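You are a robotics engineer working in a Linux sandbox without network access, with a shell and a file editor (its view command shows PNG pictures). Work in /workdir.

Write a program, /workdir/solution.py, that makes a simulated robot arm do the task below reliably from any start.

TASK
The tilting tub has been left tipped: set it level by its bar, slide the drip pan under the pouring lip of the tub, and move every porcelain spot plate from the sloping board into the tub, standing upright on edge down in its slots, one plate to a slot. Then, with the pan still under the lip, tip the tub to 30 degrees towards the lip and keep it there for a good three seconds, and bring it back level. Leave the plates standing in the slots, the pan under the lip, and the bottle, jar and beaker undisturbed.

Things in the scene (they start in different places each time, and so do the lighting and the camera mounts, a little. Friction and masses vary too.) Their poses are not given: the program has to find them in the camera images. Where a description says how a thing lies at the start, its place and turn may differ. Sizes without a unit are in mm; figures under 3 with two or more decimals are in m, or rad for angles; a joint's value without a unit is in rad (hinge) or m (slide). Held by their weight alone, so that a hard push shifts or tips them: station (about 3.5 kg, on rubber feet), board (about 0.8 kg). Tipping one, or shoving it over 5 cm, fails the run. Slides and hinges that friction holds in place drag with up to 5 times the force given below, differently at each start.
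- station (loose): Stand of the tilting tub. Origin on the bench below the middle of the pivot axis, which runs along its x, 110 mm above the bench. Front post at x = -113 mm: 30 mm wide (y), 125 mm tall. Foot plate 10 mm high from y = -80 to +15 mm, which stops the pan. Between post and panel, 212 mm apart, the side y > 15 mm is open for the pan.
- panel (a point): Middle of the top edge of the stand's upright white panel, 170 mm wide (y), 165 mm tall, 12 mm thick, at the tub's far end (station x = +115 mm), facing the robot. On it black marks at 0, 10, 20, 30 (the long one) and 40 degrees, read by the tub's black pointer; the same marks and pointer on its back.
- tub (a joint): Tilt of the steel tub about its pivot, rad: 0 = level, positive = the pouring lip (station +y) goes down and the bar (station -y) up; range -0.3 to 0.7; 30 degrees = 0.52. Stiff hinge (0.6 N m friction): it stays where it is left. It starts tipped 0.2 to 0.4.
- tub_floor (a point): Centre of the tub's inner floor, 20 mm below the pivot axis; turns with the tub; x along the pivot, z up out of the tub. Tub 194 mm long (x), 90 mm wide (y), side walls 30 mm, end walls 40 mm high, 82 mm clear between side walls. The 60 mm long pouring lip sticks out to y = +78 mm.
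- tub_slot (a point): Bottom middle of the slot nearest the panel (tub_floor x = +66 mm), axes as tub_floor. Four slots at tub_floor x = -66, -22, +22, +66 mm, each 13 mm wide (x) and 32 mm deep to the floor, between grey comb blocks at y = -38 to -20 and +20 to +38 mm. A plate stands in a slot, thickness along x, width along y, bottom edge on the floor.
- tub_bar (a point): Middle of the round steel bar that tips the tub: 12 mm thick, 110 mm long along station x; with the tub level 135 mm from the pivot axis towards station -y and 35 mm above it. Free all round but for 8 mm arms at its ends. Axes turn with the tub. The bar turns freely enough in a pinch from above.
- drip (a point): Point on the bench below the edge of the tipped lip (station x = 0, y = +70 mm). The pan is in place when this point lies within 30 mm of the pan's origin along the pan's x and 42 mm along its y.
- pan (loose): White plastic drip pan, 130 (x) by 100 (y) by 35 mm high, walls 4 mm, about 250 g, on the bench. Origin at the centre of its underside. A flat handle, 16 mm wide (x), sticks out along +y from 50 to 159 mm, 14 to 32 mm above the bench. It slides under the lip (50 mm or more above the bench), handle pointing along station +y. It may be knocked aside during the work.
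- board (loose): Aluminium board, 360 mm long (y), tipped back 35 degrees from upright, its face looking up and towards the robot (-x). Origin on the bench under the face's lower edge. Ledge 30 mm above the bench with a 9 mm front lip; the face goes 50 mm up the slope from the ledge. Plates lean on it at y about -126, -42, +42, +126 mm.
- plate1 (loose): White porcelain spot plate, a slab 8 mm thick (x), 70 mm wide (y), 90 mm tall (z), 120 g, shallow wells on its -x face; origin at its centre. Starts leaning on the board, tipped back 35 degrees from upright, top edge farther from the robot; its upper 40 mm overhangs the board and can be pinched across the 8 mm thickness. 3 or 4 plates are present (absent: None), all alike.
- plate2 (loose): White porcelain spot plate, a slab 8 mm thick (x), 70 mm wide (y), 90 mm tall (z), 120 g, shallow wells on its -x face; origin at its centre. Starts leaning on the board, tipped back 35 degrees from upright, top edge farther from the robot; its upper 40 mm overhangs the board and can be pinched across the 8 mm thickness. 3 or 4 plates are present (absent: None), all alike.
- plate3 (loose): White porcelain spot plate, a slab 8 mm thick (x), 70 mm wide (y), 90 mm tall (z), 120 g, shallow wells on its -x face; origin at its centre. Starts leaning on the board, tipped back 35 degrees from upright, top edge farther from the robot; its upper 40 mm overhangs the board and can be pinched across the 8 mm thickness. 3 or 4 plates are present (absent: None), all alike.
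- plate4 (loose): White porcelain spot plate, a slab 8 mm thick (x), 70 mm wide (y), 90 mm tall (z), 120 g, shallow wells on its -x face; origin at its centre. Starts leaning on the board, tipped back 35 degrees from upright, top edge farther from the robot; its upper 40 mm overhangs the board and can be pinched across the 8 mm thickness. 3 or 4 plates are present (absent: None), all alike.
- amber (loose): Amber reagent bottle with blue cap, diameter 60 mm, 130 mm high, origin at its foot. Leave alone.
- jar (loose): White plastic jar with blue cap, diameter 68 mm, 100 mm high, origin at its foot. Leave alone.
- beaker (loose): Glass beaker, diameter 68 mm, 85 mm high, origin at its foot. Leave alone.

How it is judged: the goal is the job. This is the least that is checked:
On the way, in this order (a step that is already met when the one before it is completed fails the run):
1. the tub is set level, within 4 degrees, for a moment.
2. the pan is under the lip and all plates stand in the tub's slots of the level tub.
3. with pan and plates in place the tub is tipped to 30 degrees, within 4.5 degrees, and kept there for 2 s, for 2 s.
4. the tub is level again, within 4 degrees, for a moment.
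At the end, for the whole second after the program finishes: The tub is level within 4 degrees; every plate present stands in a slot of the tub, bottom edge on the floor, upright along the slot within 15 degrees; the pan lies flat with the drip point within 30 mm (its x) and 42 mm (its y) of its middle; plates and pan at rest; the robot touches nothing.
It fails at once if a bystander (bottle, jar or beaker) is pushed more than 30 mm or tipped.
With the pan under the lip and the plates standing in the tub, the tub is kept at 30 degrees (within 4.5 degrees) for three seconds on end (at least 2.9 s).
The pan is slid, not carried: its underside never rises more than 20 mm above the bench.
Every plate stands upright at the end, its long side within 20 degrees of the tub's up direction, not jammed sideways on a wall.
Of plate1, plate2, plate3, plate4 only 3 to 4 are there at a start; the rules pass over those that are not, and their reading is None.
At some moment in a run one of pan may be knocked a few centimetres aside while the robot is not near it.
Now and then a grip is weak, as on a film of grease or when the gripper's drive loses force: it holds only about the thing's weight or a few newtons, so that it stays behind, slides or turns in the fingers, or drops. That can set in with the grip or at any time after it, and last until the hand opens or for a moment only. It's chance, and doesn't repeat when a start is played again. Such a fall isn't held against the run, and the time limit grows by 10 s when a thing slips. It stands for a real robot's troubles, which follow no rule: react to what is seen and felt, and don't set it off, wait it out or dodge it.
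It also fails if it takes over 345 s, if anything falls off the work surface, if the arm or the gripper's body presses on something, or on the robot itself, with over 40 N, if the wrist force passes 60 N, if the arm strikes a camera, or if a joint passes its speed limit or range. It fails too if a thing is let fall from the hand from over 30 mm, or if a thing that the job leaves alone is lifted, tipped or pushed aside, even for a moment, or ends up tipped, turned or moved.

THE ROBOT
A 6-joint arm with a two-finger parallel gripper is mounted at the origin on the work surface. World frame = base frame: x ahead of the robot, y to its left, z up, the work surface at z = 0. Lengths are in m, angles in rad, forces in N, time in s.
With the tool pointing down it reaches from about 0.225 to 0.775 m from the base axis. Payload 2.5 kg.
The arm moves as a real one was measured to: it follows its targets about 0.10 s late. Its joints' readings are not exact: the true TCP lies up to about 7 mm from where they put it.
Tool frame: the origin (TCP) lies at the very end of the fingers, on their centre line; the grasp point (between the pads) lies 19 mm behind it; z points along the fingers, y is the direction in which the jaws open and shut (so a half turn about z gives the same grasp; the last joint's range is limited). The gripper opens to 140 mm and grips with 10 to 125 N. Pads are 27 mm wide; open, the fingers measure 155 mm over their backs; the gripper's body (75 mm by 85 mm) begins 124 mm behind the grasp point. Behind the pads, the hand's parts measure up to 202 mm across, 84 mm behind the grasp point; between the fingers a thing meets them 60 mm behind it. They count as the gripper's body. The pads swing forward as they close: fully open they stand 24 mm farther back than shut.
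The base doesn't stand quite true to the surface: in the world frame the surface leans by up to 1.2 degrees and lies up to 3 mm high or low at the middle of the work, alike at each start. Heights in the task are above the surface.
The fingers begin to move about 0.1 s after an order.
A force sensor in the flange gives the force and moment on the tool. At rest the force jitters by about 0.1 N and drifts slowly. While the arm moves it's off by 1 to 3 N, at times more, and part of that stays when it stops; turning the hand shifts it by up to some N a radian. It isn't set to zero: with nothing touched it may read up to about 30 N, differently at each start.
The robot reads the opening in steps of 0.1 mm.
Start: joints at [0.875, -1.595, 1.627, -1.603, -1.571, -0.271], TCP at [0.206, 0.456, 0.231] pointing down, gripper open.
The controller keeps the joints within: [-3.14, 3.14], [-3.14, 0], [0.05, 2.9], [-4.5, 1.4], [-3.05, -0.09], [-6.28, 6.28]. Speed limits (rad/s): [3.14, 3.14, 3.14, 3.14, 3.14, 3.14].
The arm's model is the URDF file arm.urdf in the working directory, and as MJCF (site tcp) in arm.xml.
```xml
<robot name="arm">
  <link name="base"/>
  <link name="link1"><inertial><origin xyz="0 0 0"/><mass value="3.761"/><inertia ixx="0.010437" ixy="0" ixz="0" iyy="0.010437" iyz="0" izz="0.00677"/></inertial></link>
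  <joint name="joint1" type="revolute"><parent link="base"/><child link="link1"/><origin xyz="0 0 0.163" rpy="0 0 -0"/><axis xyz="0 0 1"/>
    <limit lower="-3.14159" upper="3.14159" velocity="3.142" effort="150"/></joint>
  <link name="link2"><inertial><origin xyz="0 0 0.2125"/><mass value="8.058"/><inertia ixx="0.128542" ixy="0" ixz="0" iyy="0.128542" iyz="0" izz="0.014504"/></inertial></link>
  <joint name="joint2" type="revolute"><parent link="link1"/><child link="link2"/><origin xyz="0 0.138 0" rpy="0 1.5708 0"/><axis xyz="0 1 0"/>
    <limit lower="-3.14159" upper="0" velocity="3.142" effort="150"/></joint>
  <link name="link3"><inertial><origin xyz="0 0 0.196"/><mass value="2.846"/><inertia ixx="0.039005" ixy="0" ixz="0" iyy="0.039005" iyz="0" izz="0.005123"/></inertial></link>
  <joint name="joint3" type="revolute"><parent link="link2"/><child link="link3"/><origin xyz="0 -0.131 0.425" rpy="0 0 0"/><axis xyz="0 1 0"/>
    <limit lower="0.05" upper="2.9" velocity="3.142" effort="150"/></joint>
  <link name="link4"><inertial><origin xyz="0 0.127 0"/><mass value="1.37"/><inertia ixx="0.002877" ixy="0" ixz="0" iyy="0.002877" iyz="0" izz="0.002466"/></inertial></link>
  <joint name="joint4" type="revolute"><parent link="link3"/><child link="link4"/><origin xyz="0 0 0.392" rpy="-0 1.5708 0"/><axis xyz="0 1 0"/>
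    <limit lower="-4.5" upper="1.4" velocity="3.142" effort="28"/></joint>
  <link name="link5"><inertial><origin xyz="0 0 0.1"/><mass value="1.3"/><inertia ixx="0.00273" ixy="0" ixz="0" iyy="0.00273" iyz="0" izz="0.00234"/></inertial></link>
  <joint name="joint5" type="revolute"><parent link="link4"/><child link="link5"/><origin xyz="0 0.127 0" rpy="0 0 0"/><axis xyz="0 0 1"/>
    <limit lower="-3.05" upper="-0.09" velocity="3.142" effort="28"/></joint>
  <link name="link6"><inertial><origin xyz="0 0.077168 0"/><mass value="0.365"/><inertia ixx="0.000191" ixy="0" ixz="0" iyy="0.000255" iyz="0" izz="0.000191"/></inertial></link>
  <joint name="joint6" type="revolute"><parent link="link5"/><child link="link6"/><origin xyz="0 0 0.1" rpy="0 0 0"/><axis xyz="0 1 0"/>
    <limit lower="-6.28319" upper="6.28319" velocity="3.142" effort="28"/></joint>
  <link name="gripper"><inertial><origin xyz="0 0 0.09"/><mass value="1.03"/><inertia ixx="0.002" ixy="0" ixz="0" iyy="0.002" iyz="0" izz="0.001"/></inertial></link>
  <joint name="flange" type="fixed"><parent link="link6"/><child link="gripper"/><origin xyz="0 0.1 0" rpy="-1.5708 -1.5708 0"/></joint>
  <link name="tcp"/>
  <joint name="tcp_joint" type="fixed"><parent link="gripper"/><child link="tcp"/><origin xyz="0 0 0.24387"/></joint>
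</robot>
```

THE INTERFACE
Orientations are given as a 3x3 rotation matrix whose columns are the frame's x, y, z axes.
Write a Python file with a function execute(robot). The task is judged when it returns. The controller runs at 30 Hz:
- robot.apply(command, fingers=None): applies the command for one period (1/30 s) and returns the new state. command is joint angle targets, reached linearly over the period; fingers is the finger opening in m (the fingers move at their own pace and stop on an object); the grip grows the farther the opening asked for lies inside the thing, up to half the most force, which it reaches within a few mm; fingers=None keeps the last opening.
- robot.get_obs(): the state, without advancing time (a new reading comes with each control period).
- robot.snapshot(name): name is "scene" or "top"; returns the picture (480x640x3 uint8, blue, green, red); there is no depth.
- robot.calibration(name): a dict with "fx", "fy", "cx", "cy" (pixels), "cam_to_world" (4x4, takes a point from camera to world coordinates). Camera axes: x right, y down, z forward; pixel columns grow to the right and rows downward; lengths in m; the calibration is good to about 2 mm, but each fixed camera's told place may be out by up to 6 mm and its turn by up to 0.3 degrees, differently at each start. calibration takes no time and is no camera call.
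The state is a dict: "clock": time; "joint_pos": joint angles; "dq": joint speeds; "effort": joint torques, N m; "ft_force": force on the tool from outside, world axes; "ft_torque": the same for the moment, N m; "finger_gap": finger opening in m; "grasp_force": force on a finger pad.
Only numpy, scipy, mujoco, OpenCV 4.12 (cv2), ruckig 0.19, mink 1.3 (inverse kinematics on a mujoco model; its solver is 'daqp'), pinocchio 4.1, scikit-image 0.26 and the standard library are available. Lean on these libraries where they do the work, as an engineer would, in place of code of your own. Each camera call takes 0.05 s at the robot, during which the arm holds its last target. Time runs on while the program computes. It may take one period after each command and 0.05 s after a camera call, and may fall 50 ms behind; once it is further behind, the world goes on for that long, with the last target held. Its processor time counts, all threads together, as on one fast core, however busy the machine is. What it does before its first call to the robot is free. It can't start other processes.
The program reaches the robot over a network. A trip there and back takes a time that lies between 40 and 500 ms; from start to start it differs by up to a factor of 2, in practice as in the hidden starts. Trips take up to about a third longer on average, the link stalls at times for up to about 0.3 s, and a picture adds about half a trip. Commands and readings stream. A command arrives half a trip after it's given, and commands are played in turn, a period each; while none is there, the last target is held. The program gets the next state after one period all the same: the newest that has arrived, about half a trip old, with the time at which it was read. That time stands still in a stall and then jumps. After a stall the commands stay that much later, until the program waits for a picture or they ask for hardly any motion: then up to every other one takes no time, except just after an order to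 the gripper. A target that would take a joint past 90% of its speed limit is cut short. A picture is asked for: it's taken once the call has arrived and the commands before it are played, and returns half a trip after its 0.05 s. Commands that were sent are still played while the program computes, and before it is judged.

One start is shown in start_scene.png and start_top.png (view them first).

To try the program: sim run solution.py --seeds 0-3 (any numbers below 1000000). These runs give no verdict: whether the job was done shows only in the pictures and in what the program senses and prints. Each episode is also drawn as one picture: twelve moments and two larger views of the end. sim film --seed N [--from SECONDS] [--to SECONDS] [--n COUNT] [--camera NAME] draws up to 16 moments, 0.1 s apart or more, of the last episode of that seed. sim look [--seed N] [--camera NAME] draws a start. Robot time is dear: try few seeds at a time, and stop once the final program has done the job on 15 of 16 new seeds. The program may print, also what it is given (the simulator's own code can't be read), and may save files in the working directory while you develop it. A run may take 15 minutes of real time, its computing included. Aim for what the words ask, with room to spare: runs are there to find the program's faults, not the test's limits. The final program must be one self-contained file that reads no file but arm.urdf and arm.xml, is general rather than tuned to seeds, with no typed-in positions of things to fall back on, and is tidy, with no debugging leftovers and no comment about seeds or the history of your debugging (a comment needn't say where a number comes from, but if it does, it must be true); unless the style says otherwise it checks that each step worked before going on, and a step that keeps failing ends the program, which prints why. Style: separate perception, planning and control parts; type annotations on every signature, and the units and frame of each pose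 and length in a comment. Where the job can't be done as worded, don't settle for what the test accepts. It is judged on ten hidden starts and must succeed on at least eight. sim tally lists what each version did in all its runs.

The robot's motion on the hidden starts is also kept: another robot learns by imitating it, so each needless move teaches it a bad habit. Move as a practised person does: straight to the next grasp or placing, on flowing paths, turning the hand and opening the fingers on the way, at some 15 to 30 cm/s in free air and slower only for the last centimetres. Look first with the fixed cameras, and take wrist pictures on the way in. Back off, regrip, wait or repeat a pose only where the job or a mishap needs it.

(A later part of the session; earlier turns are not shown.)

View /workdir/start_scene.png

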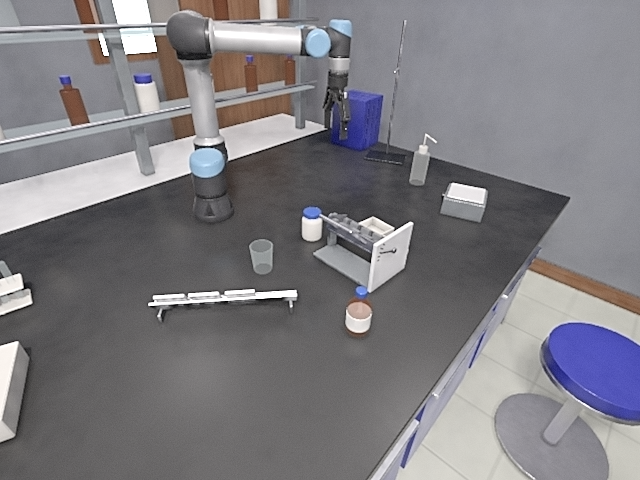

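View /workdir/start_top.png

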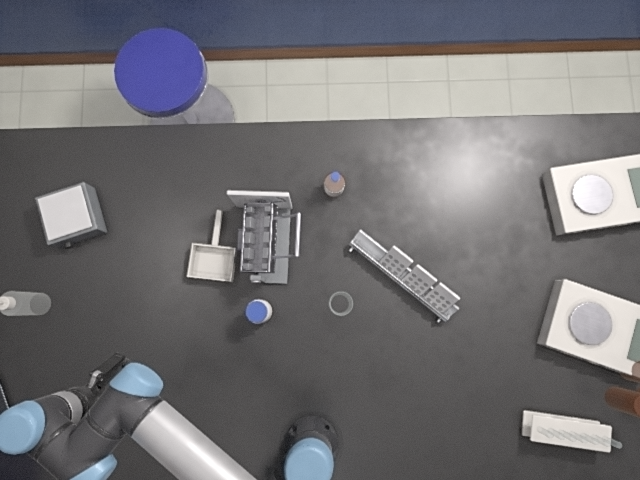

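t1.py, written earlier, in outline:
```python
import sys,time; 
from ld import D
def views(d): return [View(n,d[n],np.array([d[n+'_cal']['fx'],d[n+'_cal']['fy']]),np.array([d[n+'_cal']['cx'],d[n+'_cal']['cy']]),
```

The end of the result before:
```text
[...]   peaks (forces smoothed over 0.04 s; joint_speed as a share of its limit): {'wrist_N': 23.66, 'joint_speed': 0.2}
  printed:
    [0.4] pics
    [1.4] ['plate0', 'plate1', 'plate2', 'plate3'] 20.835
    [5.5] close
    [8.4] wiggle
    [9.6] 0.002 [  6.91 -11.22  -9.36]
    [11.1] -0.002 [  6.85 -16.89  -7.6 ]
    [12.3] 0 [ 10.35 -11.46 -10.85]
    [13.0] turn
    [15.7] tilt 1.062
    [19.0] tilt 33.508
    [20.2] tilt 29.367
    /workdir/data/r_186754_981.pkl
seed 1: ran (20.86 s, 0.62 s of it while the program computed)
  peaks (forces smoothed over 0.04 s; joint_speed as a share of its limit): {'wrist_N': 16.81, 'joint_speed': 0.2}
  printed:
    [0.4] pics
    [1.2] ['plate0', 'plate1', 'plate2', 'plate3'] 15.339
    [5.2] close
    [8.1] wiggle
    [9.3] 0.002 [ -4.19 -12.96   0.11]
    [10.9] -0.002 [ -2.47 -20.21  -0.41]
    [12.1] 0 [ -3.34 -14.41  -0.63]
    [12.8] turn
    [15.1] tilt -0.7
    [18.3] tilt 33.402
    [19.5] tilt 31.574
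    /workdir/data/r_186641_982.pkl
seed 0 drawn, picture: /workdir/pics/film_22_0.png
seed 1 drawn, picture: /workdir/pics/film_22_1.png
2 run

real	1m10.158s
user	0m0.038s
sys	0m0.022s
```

```bash
cd /workdir; python pl.py data/r_186754_981.pkl:4 data/r_186641_982.pkl:4; python -c "
import pickle,cv2,numpy as np
d=pickle.load(open('data/r_186754_981.pkl','rb'))
P=d['pics']
def z(im,x,y,w,h,s): return cv2.resize(im[y:y+h,x:x+w],None,fx=s,fy=s,interpolation=cv2.INTER_CUBIC)
cv2.imwrite('pics/m.png',np.vstack([np.hstack([z(P[i][1],280,130,130,180,3) for i in (3,5,7,9)]),np.hstack([z(P[i][1],140,150,260,260,3) for i in (4,6)])]))"
```

View /workdir/pics/p.png

View /workdir/pics/m.png

View /workdir/pics/film_22_0.png

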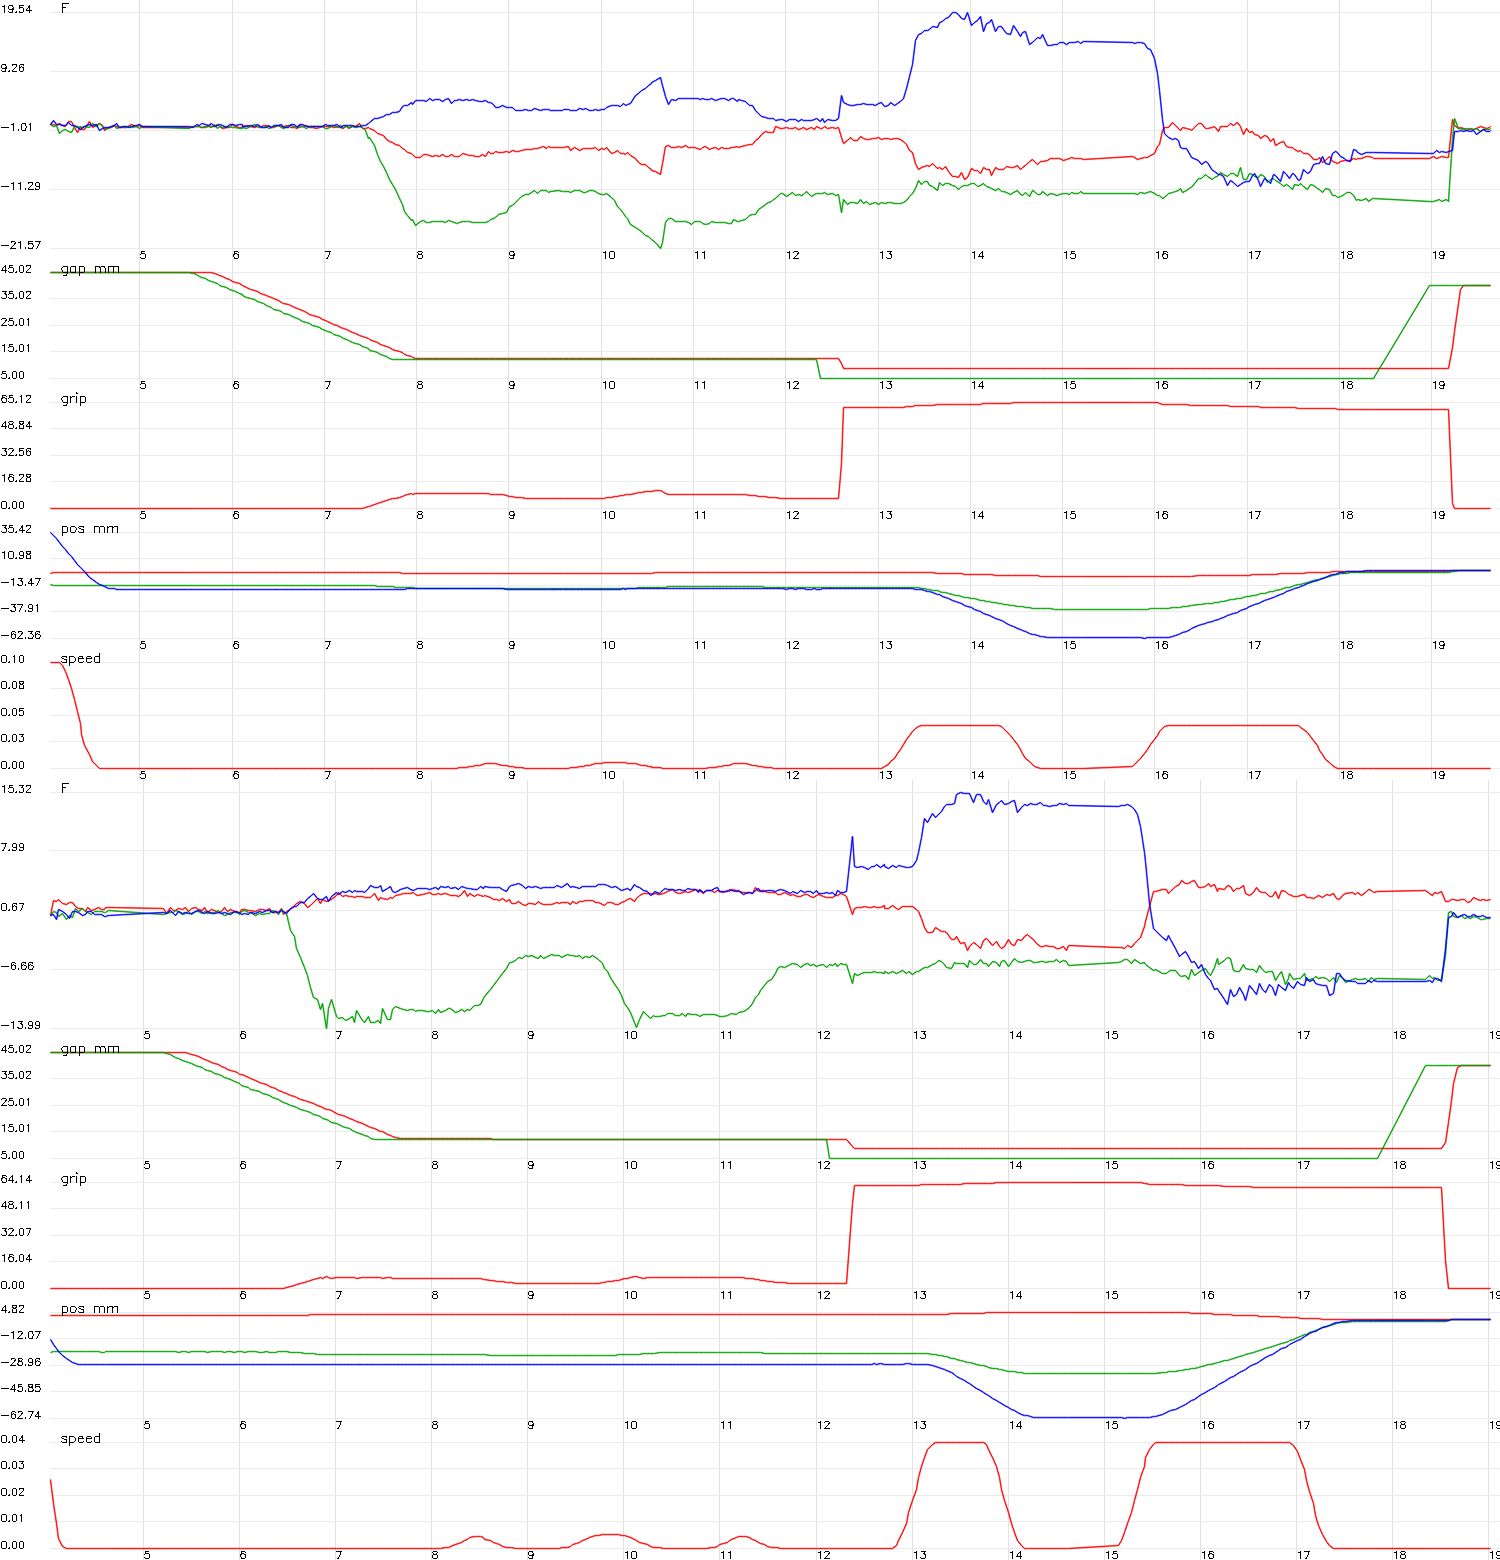

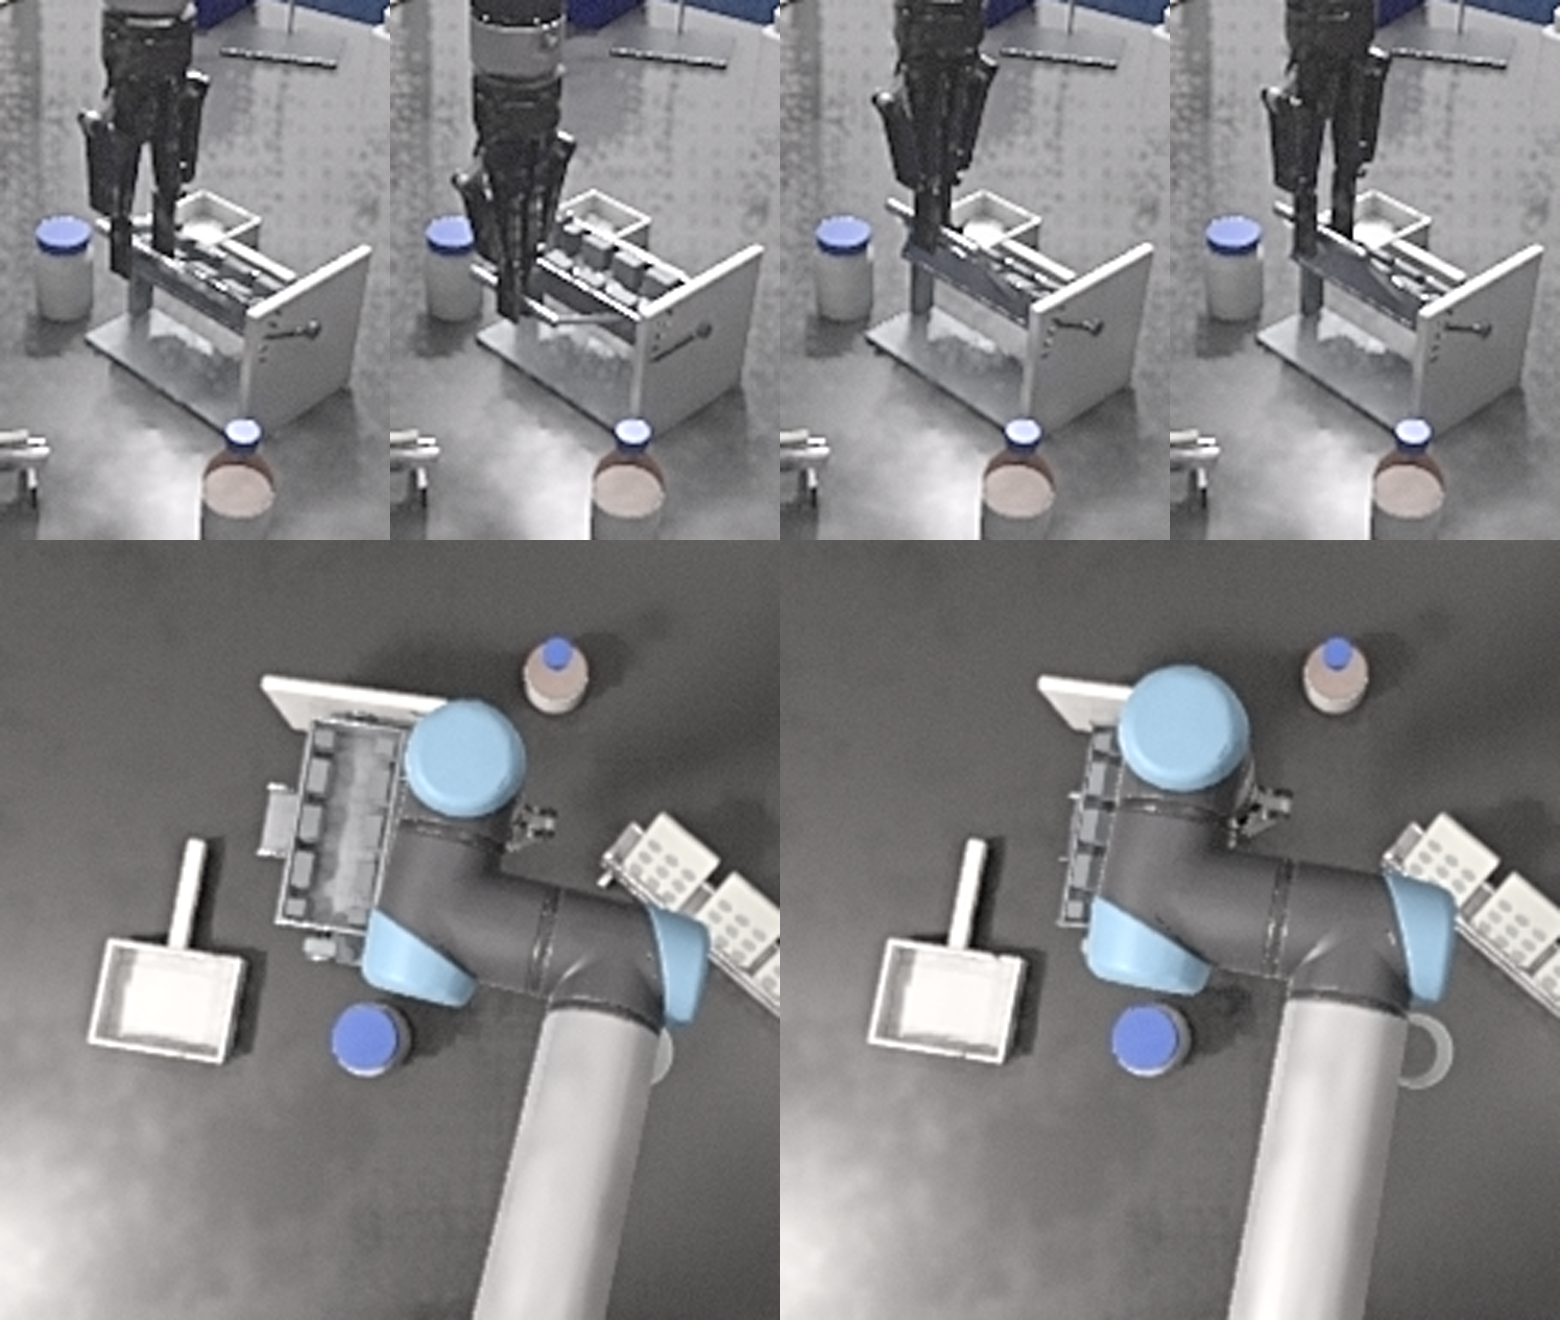

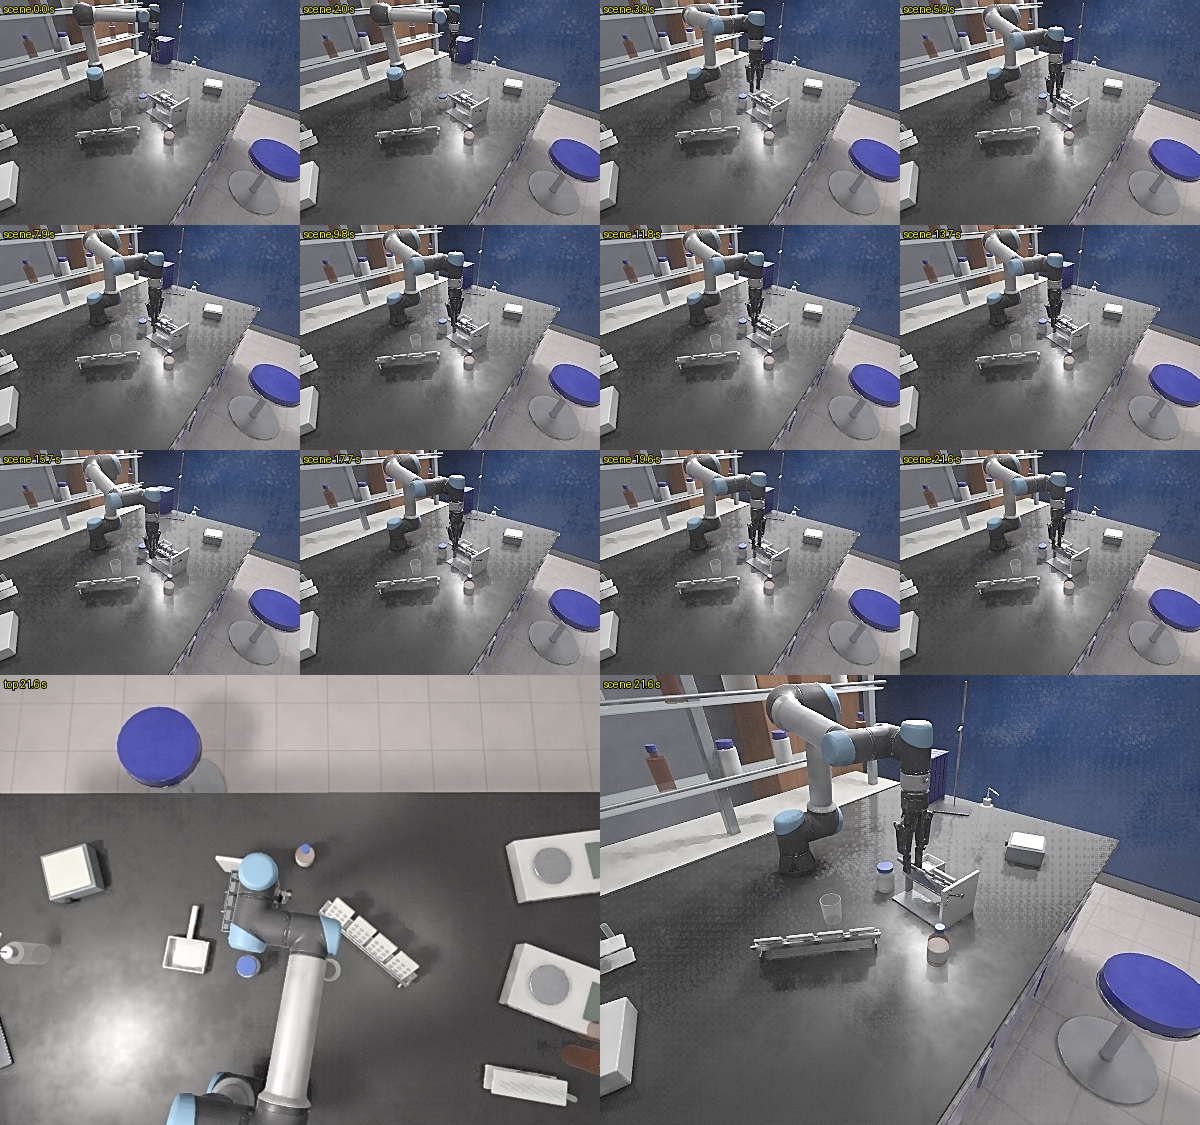

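```bash
cd /workdir; cat > t3.py <<'E'
from t1 import *
res=[];ims=[]
for i,d in enumerate(D):
    w=World(S); V=views(d)
    try: P=survey(w,V)
    except Failure as e: print(i,e)
    v=V[1]; st=w.frame('station')
    def dark(X,angles,radii):
        def shade(aside):
            flat=(radii+1j*aside)*np.exp(1j*angles[:,None])
            return v.shade(w.project(v,carry(st,np.stack([np.full(flat.shape,X),-flat.real,PIVOT_HEIGHT+flat.imag],-1))))
        return np.mean(1-2*shade(0)/(shade(-.006)+shade(.006)+1),1)
    A=np.arange(-.3,.9,.005); Xs=np.arange(.118,.132,.00025)
    M=np.array([dark(X,A,np.arange(.016,.060,.002)) for X in Xs]); a,b=np.unravel_index(M.argmax(),M.shape)
    res.append((Xs[a]*1e3,A[b]/DEG,w.tilt/DEG,M.max()))
    Y,Z=np.meshgrid(np.arange(-.09,.02,.0005),np.arange(.17,.09,-.0005))
    ims.append(v.shade(w.project(v,carry(st,np.stack([Y*0+.1212,Y,Z],-1))))); ims[-1]/=np.median(ims[-1])
print(np.array(res).T, np.mean(res,0))
m=np.mean(ims,0); o=cv2.cvtColor(cv2.resize(np.clip((m-.5)*400,0,255).astype(np.uint8),None,fx=5,fy=5),8)
for a in range(0,41,10): cv2.line(o,(902,602),(int(902-850*np.cos(a*DEG)),int(602-850*np.sin(a*DEG))),(0,0,255))
cv2.imwrite('pics/m.png',o)
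w=World(S); V=views(D[3]); 
try: survey(w,V)
except: pass
cv2.imwrite('pics/m2.png',draw(w,V[0],['plate0','plate1','board'],(310,220,170,130),6))
E
export OMP_NUM_THREADS=1 OPENBLAS_NUM_THREADS=1; python t3.py
```

View /workdir/pics/m.png

View /workdir/pics/m2.png

```text
3 only 2 plates can be found
[[132.   131.   123.   124.5  129.75 124.75 132.   123.   132.   124.25 124.25 123.25 121.5  121.75 121.5  131.75 120.5  123.5  132.   123.75]
 [ 22.92  26.36  12.03  19.48  20.63  14.04  28.07  14.9   26.93  20.34  16.04  12.89  13.75  10.31  17.48  26.07  15.76  13.75  25.5   14.9 ]
 [ 15.39  20.83  13.21  18.53  16.09  12.78  21.95  16.06  21.44  20.26  15.81  13.45  16.4   13.17  19.78  19.1   19.31  14.31  21.65  14.98]
 [  0.57   0.45   0.41   0.57   0.36   0.59   0.51   0.47   0.42   0.56   0.33   0.65   0.36   0.48   0.39   0.48   0.51   0.55   0.48   0.5 ]] [126.    18.61  17.23   0.48]
```

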